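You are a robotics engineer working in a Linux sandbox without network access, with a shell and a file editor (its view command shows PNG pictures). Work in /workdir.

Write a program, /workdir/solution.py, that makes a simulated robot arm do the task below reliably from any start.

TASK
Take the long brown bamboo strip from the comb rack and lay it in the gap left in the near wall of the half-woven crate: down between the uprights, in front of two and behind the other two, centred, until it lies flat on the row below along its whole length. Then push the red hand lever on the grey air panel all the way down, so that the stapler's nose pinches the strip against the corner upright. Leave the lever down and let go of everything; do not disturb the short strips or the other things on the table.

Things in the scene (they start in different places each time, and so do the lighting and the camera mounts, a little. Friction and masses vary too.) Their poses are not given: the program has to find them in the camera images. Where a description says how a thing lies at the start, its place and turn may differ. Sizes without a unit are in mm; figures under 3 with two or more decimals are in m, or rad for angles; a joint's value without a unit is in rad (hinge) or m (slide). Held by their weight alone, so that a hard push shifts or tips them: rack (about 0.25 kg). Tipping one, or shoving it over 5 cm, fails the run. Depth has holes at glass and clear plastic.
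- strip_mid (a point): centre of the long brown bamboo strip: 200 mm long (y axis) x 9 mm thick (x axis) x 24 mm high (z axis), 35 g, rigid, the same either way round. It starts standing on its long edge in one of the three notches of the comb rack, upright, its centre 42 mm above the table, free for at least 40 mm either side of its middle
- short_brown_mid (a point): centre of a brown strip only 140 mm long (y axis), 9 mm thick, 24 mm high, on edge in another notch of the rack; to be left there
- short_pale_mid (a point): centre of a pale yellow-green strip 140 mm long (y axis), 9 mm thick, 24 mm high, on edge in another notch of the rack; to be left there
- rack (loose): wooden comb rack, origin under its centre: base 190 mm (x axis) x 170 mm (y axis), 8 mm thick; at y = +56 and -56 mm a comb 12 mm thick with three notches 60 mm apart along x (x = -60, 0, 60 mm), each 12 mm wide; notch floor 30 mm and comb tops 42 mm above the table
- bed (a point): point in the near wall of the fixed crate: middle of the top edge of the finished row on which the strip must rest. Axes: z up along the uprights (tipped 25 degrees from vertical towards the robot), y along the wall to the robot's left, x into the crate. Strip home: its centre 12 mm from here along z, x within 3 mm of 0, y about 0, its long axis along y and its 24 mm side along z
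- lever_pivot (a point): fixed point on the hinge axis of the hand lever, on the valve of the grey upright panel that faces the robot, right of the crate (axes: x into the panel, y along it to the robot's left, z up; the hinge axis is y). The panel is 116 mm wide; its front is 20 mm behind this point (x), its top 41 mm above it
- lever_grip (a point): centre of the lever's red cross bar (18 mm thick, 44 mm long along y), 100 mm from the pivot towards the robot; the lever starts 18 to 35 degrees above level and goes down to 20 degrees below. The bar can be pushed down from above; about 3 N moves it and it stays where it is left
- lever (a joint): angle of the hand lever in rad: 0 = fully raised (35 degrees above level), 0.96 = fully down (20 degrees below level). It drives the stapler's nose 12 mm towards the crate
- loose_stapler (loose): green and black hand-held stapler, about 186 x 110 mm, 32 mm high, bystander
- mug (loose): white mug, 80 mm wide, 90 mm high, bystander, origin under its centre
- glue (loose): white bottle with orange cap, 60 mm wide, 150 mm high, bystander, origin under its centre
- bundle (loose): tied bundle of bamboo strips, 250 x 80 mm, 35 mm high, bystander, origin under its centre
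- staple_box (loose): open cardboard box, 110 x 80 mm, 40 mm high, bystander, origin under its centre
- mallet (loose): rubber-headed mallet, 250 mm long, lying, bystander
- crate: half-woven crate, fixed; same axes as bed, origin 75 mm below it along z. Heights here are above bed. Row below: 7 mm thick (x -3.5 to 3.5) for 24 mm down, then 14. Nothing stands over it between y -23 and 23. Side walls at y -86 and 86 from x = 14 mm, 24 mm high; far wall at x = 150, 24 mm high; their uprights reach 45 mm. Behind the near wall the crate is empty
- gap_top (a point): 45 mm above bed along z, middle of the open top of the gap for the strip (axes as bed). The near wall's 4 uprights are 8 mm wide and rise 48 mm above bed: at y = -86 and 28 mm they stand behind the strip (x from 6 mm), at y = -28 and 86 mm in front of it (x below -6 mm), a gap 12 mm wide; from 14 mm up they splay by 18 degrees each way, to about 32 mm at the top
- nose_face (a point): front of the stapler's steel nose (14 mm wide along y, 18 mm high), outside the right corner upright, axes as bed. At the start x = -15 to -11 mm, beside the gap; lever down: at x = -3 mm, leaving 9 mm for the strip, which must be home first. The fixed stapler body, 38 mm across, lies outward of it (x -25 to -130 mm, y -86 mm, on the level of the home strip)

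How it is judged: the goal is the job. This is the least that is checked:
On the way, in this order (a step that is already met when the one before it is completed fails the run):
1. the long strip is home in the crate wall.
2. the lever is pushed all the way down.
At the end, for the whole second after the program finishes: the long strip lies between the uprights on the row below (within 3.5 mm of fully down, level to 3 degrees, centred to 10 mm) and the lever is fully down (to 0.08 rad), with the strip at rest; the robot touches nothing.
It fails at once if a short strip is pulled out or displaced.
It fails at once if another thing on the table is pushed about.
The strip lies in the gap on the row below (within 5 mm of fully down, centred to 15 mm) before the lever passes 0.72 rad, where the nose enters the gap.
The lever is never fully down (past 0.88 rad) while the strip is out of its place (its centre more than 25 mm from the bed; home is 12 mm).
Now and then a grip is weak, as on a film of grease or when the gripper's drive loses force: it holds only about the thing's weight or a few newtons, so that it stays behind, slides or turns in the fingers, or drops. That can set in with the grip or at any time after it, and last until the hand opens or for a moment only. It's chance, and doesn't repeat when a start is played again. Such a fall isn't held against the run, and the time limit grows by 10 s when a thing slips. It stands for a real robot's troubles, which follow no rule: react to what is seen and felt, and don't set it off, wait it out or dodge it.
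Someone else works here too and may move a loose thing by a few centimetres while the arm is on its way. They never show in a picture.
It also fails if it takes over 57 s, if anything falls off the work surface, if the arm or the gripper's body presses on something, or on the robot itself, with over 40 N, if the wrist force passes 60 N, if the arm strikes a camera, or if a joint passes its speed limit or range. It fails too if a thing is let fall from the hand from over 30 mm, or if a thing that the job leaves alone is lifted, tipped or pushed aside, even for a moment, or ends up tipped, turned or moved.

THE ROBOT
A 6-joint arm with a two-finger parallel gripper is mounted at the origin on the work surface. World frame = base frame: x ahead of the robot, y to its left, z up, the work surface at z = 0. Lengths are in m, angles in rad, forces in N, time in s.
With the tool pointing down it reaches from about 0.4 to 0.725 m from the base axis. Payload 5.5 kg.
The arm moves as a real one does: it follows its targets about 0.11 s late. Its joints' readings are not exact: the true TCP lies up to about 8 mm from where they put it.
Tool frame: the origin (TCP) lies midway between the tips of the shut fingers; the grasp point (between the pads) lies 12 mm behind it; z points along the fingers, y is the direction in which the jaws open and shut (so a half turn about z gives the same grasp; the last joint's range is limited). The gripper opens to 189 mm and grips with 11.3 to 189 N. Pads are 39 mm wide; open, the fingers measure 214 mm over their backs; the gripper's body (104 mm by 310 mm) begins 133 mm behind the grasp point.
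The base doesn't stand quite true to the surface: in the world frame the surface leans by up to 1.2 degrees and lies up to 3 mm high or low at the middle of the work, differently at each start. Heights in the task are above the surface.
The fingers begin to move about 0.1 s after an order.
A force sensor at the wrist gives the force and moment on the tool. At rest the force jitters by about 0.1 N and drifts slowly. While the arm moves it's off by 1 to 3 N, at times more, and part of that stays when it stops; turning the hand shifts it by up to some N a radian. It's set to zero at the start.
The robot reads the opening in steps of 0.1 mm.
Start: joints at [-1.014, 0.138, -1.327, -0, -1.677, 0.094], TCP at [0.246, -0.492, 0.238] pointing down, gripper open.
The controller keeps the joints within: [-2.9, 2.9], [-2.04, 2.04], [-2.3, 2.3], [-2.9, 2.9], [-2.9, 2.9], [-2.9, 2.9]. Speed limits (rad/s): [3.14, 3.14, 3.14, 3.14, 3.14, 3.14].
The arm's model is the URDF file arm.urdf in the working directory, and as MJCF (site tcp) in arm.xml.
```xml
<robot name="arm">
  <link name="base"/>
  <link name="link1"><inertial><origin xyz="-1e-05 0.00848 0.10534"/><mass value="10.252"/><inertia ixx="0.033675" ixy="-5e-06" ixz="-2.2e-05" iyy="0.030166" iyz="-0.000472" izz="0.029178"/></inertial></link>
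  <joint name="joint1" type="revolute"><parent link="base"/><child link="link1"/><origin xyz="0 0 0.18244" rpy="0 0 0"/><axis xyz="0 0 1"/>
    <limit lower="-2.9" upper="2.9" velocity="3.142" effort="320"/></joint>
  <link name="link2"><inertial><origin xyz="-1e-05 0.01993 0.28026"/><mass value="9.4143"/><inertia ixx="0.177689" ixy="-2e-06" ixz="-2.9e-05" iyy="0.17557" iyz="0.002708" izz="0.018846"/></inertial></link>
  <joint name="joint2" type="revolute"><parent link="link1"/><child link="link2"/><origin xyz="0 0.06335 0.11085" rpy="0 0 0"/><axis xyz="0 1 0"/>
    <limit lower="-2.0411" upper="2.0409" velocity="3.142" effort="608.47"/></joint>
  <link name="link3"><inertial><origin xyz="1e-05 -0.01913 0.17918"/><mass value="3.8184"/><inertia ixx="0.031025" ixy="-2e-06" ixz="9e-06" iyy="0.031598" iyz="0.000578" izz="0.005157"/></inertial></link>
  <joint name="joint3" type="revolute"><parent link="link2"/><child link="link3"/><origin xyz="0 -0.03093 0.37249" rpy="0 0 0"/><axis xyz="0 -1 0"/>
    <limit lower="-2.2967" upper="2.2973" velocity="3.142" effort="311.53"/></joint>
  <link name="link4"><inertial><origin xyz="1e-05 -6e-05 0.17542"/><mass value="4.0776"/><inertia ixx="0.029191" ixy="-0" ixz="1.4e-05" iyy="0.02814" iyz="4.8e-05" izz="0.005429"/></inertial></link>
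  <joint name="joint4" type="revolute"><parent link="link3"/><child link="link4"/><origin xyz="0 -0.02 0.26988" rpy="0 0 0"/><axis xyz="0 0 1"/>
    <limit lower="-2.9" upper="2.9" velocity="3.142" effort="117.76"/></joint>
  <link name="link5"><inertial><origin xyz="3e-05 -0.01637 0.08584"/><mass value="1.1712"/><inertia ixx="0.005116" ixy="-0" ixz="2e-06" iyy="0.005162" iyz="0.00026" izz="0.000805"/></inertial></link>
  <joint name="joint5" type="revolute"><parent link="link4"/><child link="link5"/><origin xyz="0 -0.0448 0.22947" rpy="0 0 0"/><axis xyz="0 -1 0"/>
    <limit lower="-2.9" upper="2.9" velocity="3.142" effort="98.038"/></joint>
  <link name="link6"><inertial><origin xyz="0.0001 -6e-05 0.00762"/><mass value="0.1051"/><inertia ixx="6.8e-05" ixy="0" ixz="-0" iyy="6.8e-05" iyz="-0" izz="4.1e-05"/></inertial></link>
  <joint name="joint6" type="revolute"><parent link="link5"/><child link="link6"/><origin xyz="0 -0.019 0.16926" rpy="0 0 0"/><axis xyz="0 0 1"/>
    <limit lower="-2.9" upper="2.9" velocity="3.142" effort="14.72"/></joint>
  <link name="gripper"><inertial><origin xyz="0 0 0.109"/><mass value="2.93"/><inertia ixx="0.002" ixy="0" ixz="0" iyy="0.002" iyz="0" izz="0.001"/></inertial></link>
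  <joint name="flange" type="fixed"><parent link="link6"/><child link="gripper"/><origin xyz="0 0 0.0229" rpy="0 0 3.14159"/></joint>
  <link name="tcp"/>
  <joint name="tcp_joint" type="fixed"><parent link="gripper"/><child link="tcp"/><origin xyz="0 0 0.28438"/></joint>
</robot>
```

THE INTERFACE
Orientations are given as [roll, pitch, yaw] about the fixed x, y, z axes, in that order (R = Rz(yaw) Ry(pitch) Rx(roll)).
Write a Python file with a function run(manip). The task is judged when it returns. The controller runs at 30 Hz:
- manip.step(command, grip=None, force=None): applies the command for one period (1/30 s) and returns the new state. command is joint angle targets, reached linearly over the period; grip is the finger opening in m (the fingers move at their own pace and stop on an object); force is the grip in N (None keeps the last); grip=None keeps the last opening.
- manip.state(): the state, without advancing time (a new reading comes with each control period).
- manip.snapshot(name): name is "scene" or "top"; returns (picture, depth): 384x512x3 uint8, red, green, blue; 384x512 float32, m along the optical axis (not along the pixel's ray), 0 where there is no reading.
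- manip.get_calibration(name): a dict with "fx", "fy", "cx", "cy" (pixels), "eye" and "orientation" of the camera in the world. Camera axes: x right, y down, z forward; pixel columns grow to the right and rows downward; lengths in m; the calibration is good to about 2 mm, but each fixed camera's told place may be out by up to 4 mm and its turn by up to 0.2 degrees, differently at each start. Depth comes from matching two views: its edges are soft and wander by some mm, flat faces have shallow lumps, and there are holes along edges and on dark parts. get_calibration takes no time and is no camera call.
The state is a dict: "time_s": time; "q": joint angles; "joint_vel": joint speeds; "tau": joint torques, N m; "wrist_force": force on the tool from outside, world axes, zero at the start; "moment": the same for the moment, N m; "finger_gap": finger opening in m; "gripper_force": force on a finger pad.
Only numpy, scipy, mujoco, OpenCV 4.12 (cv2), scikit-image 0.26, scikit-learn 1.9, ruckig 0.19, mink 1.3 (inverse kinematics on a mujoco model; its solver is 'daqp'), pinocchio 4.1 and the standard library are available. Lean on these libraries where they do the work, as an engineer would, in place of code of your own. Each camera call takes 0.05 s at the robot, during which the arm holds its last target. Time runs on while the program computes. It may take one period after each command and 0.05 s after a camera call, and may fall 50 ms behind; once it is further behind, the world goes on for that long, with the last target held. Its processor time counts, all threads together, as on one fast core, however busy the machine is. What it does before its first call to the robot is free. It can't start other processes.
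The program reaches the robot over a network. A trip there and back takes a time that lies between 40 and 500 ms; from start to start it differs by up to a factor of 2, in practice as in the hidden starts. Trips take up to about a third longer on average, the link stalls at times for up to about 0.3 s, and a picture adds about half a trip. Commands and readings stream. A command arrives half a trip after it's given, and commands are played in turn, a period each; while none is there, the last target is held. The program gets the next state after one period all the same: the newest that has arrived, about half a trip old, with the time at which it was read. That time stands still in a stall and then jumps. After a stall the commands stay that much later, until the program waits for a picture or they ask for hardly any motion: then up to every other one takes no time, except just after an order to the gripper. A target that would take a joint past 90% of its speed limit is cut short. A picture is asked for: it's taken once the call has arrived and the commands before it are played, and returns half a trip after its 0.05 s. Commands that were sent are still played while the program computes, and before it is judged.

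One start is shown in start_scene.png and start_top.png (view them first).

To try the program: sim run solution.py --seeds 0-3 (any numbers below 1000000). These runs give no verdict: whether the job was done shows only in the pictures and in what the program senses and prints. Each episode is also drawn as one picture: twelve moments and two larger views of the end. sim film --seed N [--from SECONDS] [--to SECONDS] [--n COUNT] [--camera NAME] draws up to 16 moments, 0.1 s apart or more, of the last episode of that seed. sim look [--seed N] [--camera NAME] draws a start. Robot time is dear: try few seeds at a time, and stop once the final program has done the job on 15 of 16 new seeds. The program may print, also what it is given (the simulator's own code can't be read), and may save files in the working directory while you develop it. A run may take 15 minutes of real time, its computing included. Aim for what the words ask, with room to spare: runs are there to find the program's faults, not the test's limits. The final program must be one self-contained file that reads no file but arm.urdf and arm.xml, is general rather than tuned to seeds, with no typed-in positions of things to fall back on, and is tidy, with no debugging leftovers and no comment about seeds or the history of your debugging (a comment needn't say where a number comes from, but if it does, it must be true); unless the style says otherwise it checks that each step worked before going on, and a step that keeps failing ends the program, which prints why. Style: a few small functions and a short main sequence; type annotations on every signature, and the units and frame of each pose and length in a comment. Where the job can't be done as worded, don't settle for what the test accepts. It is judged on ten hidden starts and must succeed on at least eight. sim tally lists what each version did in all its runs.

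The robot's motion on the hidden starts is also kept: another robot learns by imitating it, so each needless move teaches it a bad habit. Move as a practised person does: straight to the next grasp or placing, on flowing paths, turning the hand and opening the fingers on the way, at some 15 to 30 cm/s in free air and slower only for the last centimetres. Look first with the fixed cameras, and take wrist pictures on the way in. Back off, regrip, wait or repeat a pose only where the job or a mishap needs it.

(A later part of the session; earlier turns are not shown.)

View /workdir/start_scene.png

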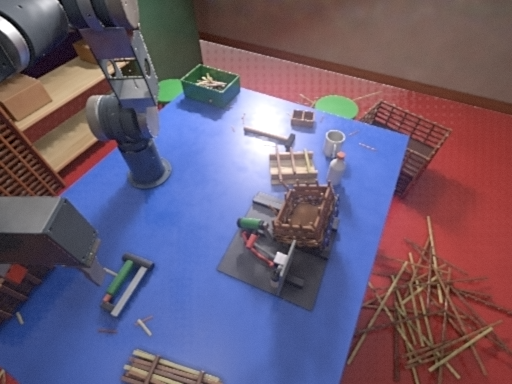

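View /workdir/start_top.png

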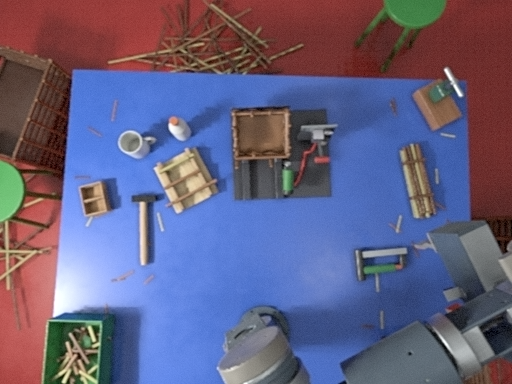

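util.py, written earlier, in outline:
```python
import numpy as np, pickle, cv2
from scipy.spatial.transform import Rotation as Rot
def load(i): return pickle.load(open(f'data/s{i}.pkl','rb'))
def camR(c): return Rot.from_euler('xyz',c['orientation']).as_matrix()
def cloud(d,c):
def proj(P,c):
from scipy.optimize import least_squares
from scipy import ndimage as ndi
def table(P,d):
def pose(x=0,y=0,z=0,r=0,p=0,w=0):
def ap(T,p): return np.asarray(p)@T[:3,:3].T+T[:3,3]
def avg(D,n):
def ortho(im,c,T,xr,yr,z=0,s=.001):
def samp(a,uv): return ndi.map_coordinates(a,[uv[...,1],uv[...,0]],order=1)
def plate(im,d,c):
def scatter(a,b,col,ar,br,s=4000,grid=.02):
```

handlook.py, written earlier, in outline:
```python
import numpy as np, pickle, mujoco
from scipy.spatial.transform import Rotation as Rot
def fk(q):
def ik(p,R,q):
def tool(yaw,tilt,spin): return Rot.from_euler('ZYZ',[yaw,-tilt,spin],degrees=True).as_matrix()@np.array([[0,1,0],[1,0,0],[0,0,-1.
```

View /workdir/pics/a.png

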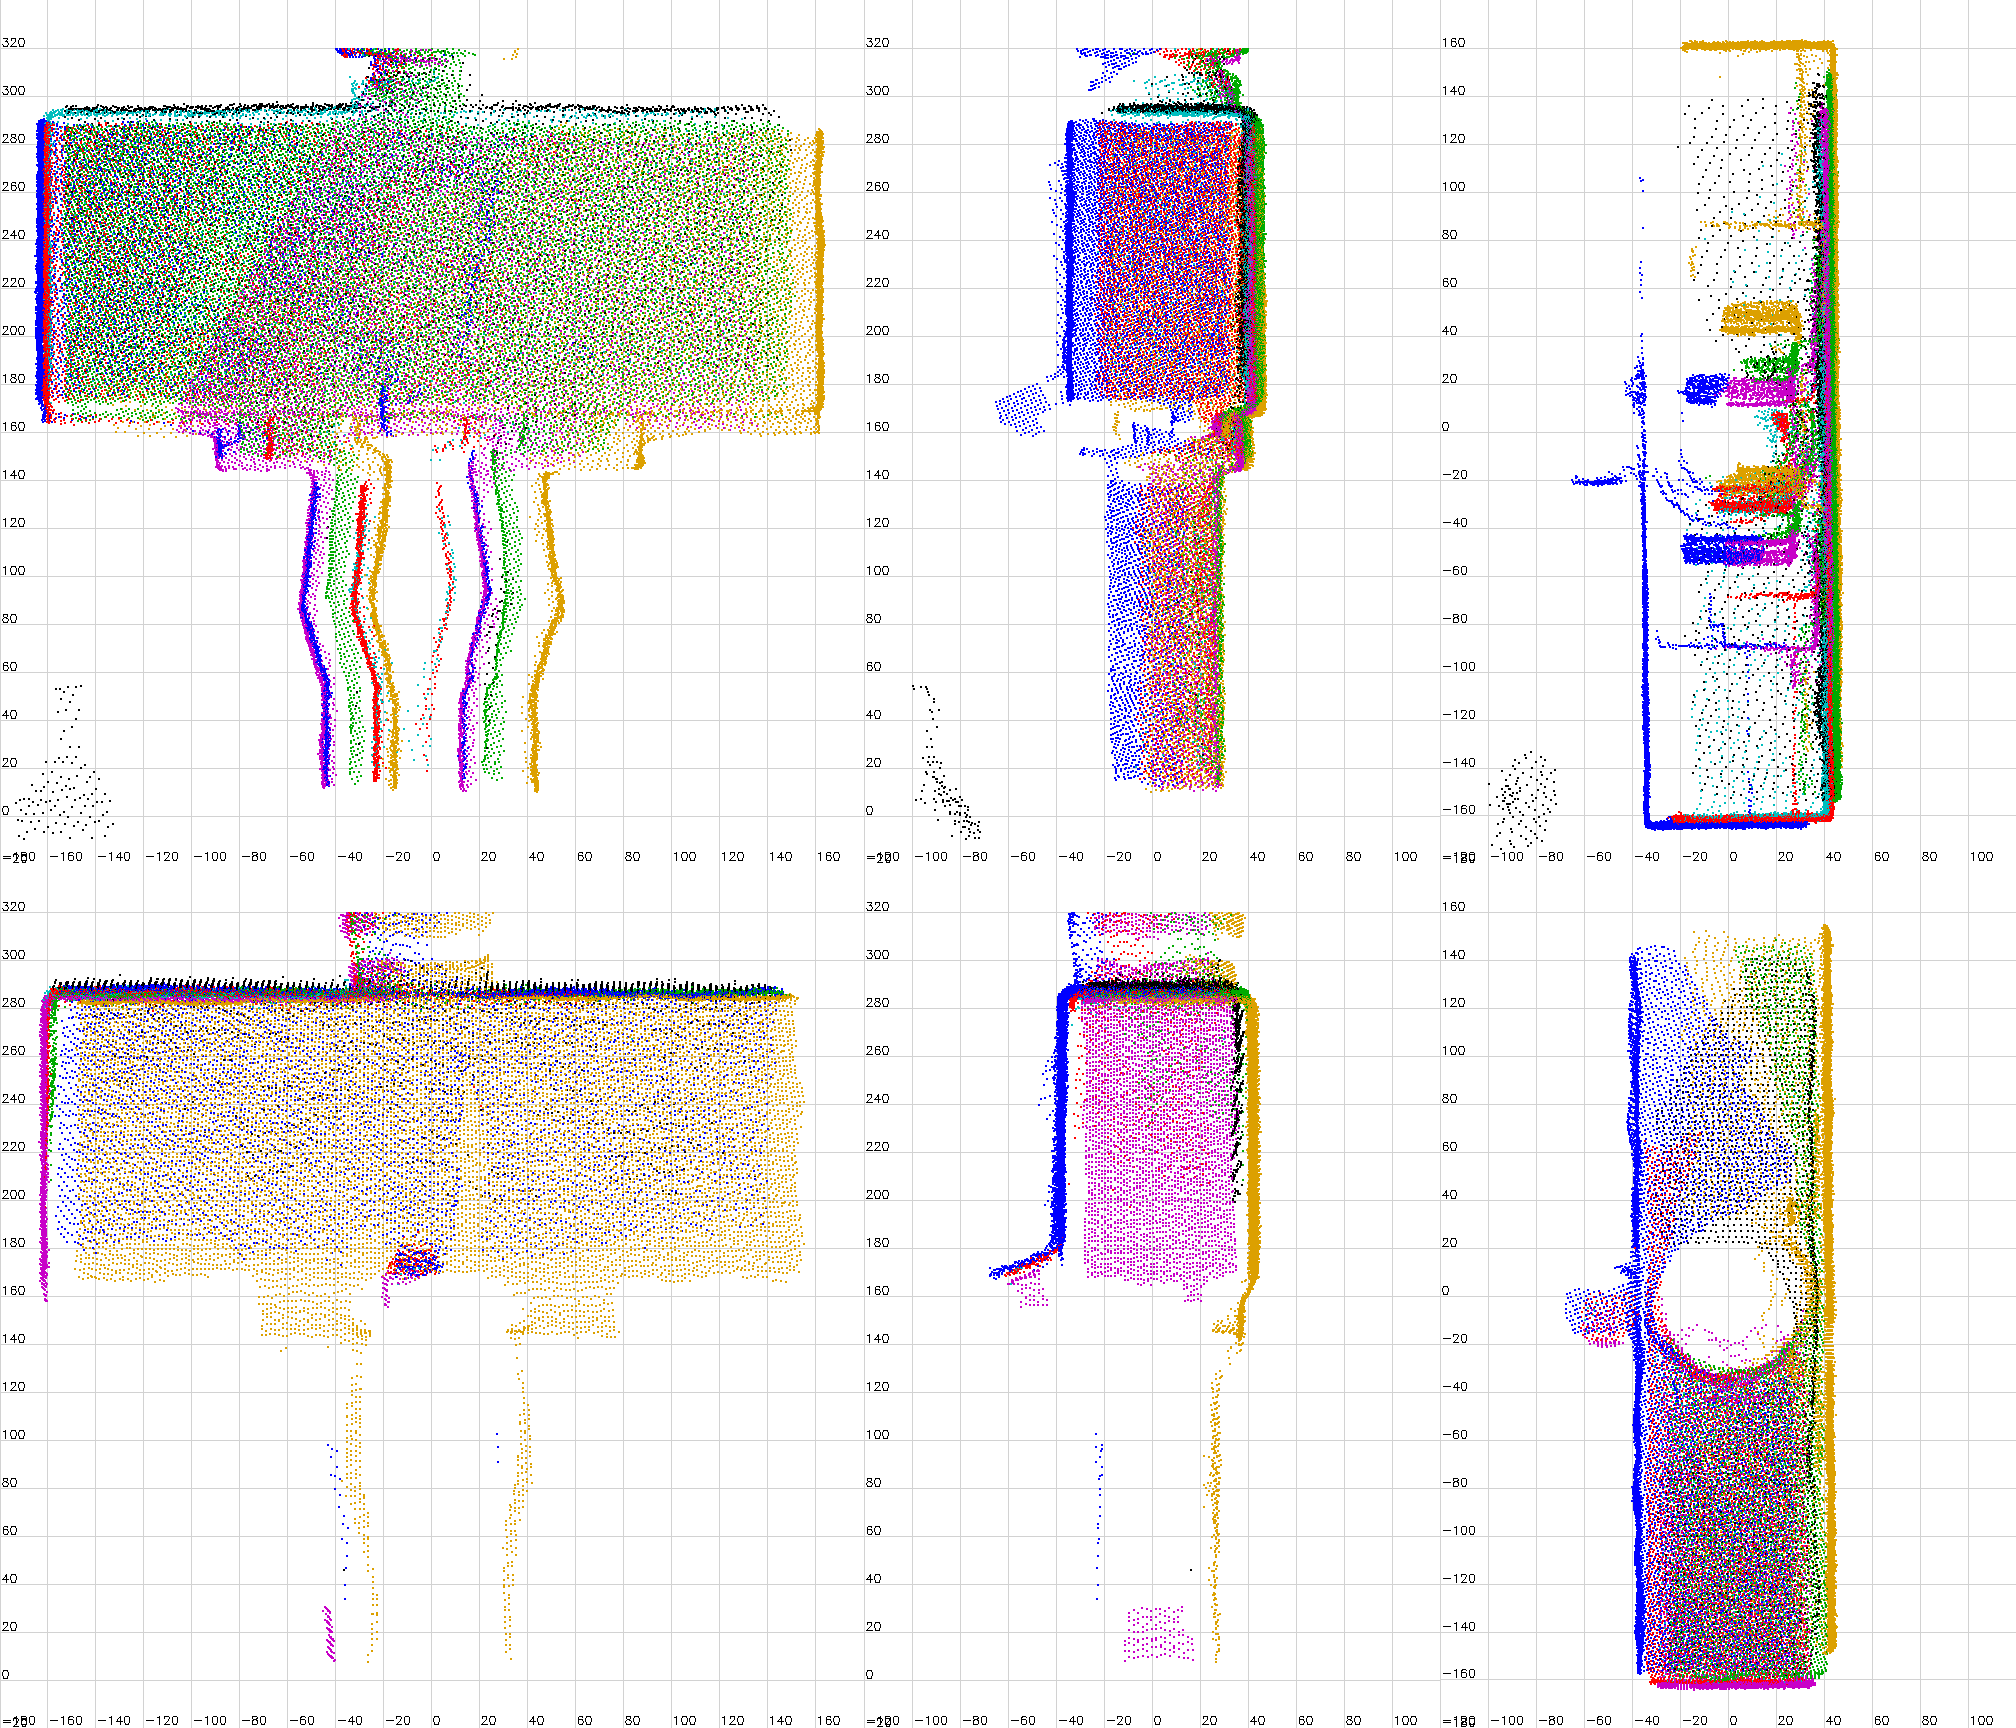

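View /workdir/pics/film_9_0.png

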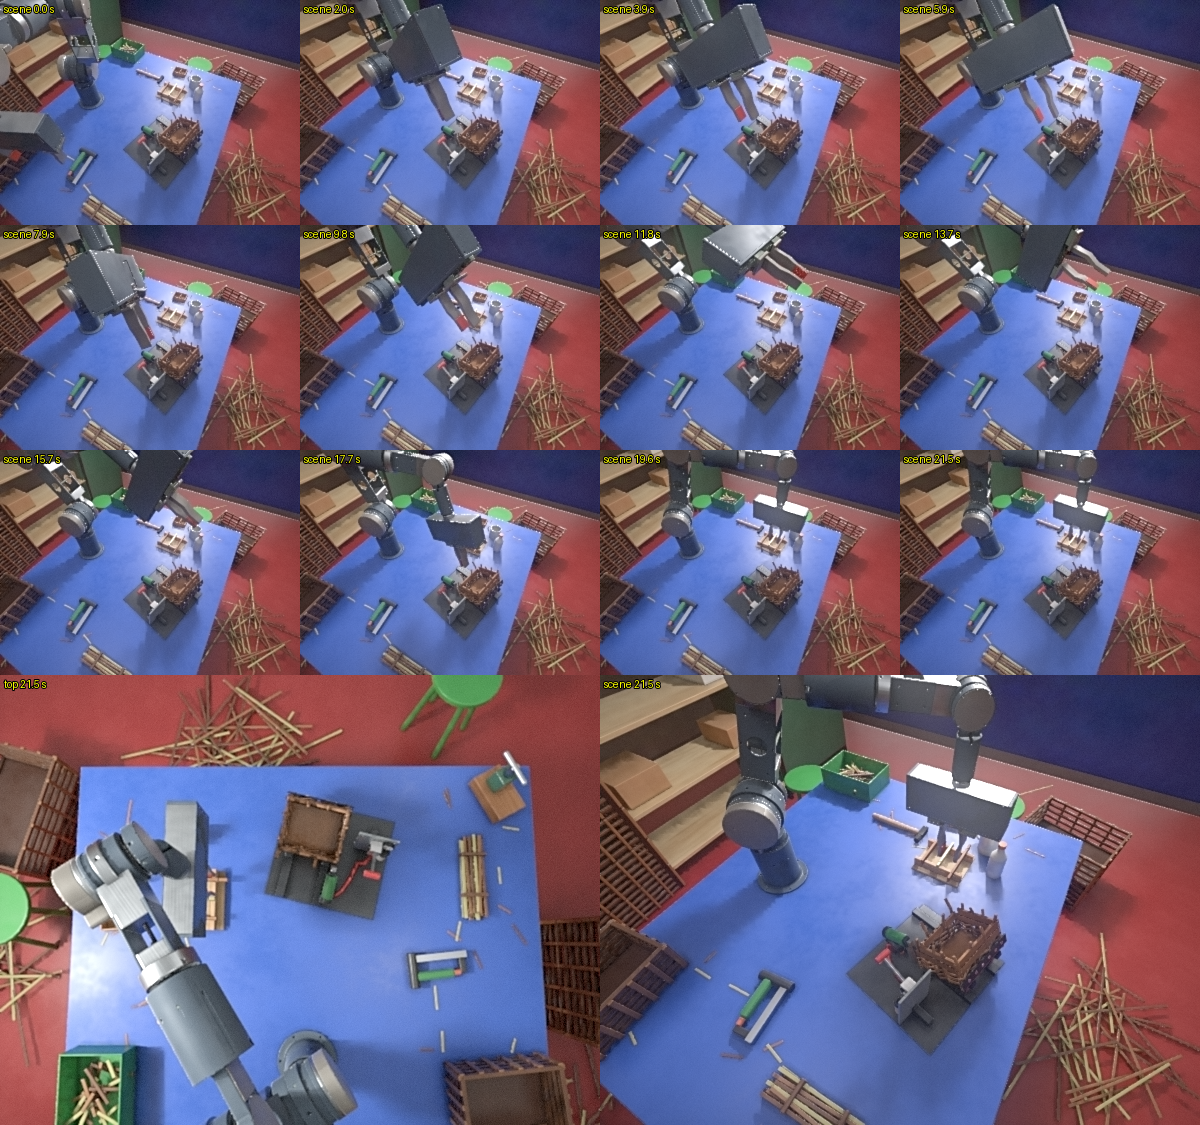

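```bash
cd /workdir; cat >> util.py <<'E'
def sdf(p,c,h):
    q=abs(p-c)-h;return np.linalg.norm(np.maximum(q,0),axis=-1)+np.minimum(q.max(-1),0)
def se3(x):
    T=np.eye(4);T[:3,:3]=Rot.from_rotvec(x[3:6]).as_matrix();T[:3,3]=x[:3];return T
def wire(im,T,lo,hi,c,x0,y0,s,col=(0,255,255)):
    import itertools
    V=np.array(list(itertools.product(*zip(lo,hi))));uv=(proj(ap(T,V),c)-[x0,y0]+.5)*s-.5
    for i in range(8):
        for b in(1,2,4):
            if not i&b: cv2.line(im,tuple((uv[i]*16).astype(int)),tuple((uv[i|b]*16).astype(int)),col,1,cv2.LINE_AA,4)
E
cat > v8.py <<'E'
from util import *
np.set_printoptions(precision=2,suppress=True,linewidth=150)
from handlook import fk
H=pickle.load(open('data/hand.pkl','rb'))
obs=[]
for k,n in enumerate(('scene','top')):
    for i,s in enumerate(H['shots']):
        im,d=avg(s,n);W=cloud(d,H['cal'][n]);P=ap(inv(s['T']),W)
        m=ndi.binary_erosion(smooth_mask(d,.03),iterations=2)&(abs(sdf(P,[0,0,-.222],[.0365,.155,.062]))<.014)&(P[...,2]<-.18)&(abs(P[...,1])>.045)
        a=smooth_mask(d,.025)&(abs(P[...,0])<.06)&(abs(P[...,1])<.07)&(P[...,2]<.01)&(P[...,2]>-.2)
        w=W[m];obs.append((k,s['s']['q'],w[::max(1,len(w)//800)]-H['cal'][n]['eye'],H['cal'][n]['eye'],W[a]-H['cal'][n]['eye'],i,s['s']['finger_gap']))
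def tl(x,o,j=2):
    c=x[9+7*o[0]:16+7*o[0]];return ap(inv(fk(o[1]+x[:6])),ap(se3(c),o[j]*(1+c[6]))+o[3])
def res(x):
    return np.r_[np.concatenate([sdf(tl(x,o),[0,0,-.222-x[8]],[.0365+x[6],.155+x[7],.06238]) for o in obs]),x*.5,x[8]*100]
r=least_squares(res,np.zeros(23),loss='soft_l1',f_scale=.001);x=r.x
print(x[:6]*1e3,x[6:9]*1e3,x[9:16]*1e3,x[16:]*1e3,np.std(r.fun)*1e3,sep='\n')
for s in H['shots']: print((fk(s['s']['q']+x[:6])[:3,3]-s['T'][:3,3])*1e3)
Ps=[];S=[]
for o in obs:
    P=tl(x,o,4);P[:,1]-=np.sign(P[:,1])*(o[6]/2-.01);Ps.append(P);S.append(np.tile(PAL[o[5]],(len(P),1)))
P,S=map(np.vstack,(Ps,S));m=P[:,2]>-.05
cv2.imwrite('pics/a.png',np.hstack([scatter(P[:,1],-P[:,2],S,(-.05,.05),(-.01,.19),5000,.01),scatter(P[:,0],-P[:,2],S,(-.05,.05),(-.01,.19),5000,.01),scatter(P[m,0],P[m,1],S[m],(-.04,.04),(-.05,.05),10000,.005)]))
ims=[]
for k,n,i in((0,'scene',0),(0,'scene',2),(0,'scene',3),(1,'top',3),(1,'top',4),(0,'scene',4)):
    s=H['shots'][i];c=dict(H['cal'][n]);e=x[9+7*k:16+7*k];c['eye']=c['eye']+e[:3];c['orientation']=Rot.from_matrix(se3(e)[:3,:3]@camR(c)).as_euler('xyz')
    T=fk(s['s']['q']+x[:6]);x0,y0=(proj(ap(T,[0,0,-.03]),c)-40).astype(int);y0=max(y0,0);g=s['s']['finger_gap']/2
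    im=cv2.resize(avg(s,n)[0].astype('u1')[y0:y0+80,x0:x0+80,::-1],None,fx=8,fy=8,interpolation=cv2.INTER_CUBIC)
    for sg in(1,-1): wire(im,T,(-.0195,sg*g,-.04),(.0195,sg*(g+.0125),0),c,x0,y0,8)
    wire(im,T,(-.0365-x[6],-.155,-.284),(.0365+x[6],.155,-.16),c,x0,y0,8)
    ims.append(im)
cv2.imwrite('pics/b.png',np.vstack([np.hstack(ims[:3]),np.hstack(ims[3:])]))
E
python3 v8.py
```

View /workdir/pics/a.png

View /workdir/pics/b.png

```text
[-5.66 -5.72  6.67 -2.42 -3.57  2.77]
[-1.19 -0.36 -0.  ]
[-3.46  4.8  -0.67 -3.1  -8.09  1.85 -2.64]
[-7.61  0.49 -2.71 -2.72 -3.58 -0.22 -5.87]
0.9044932948601282
[-2.62 -4.39  8.02]
[-2.62 -4.39  8.02]
[-2.62 -4.39  8.02]
[-2.38 -5.47  8.79]
[-2.38 -5.47  8.79]
[ 2.34 -3.9   7.57]
[ 4.71 -2.36  6.92]
```

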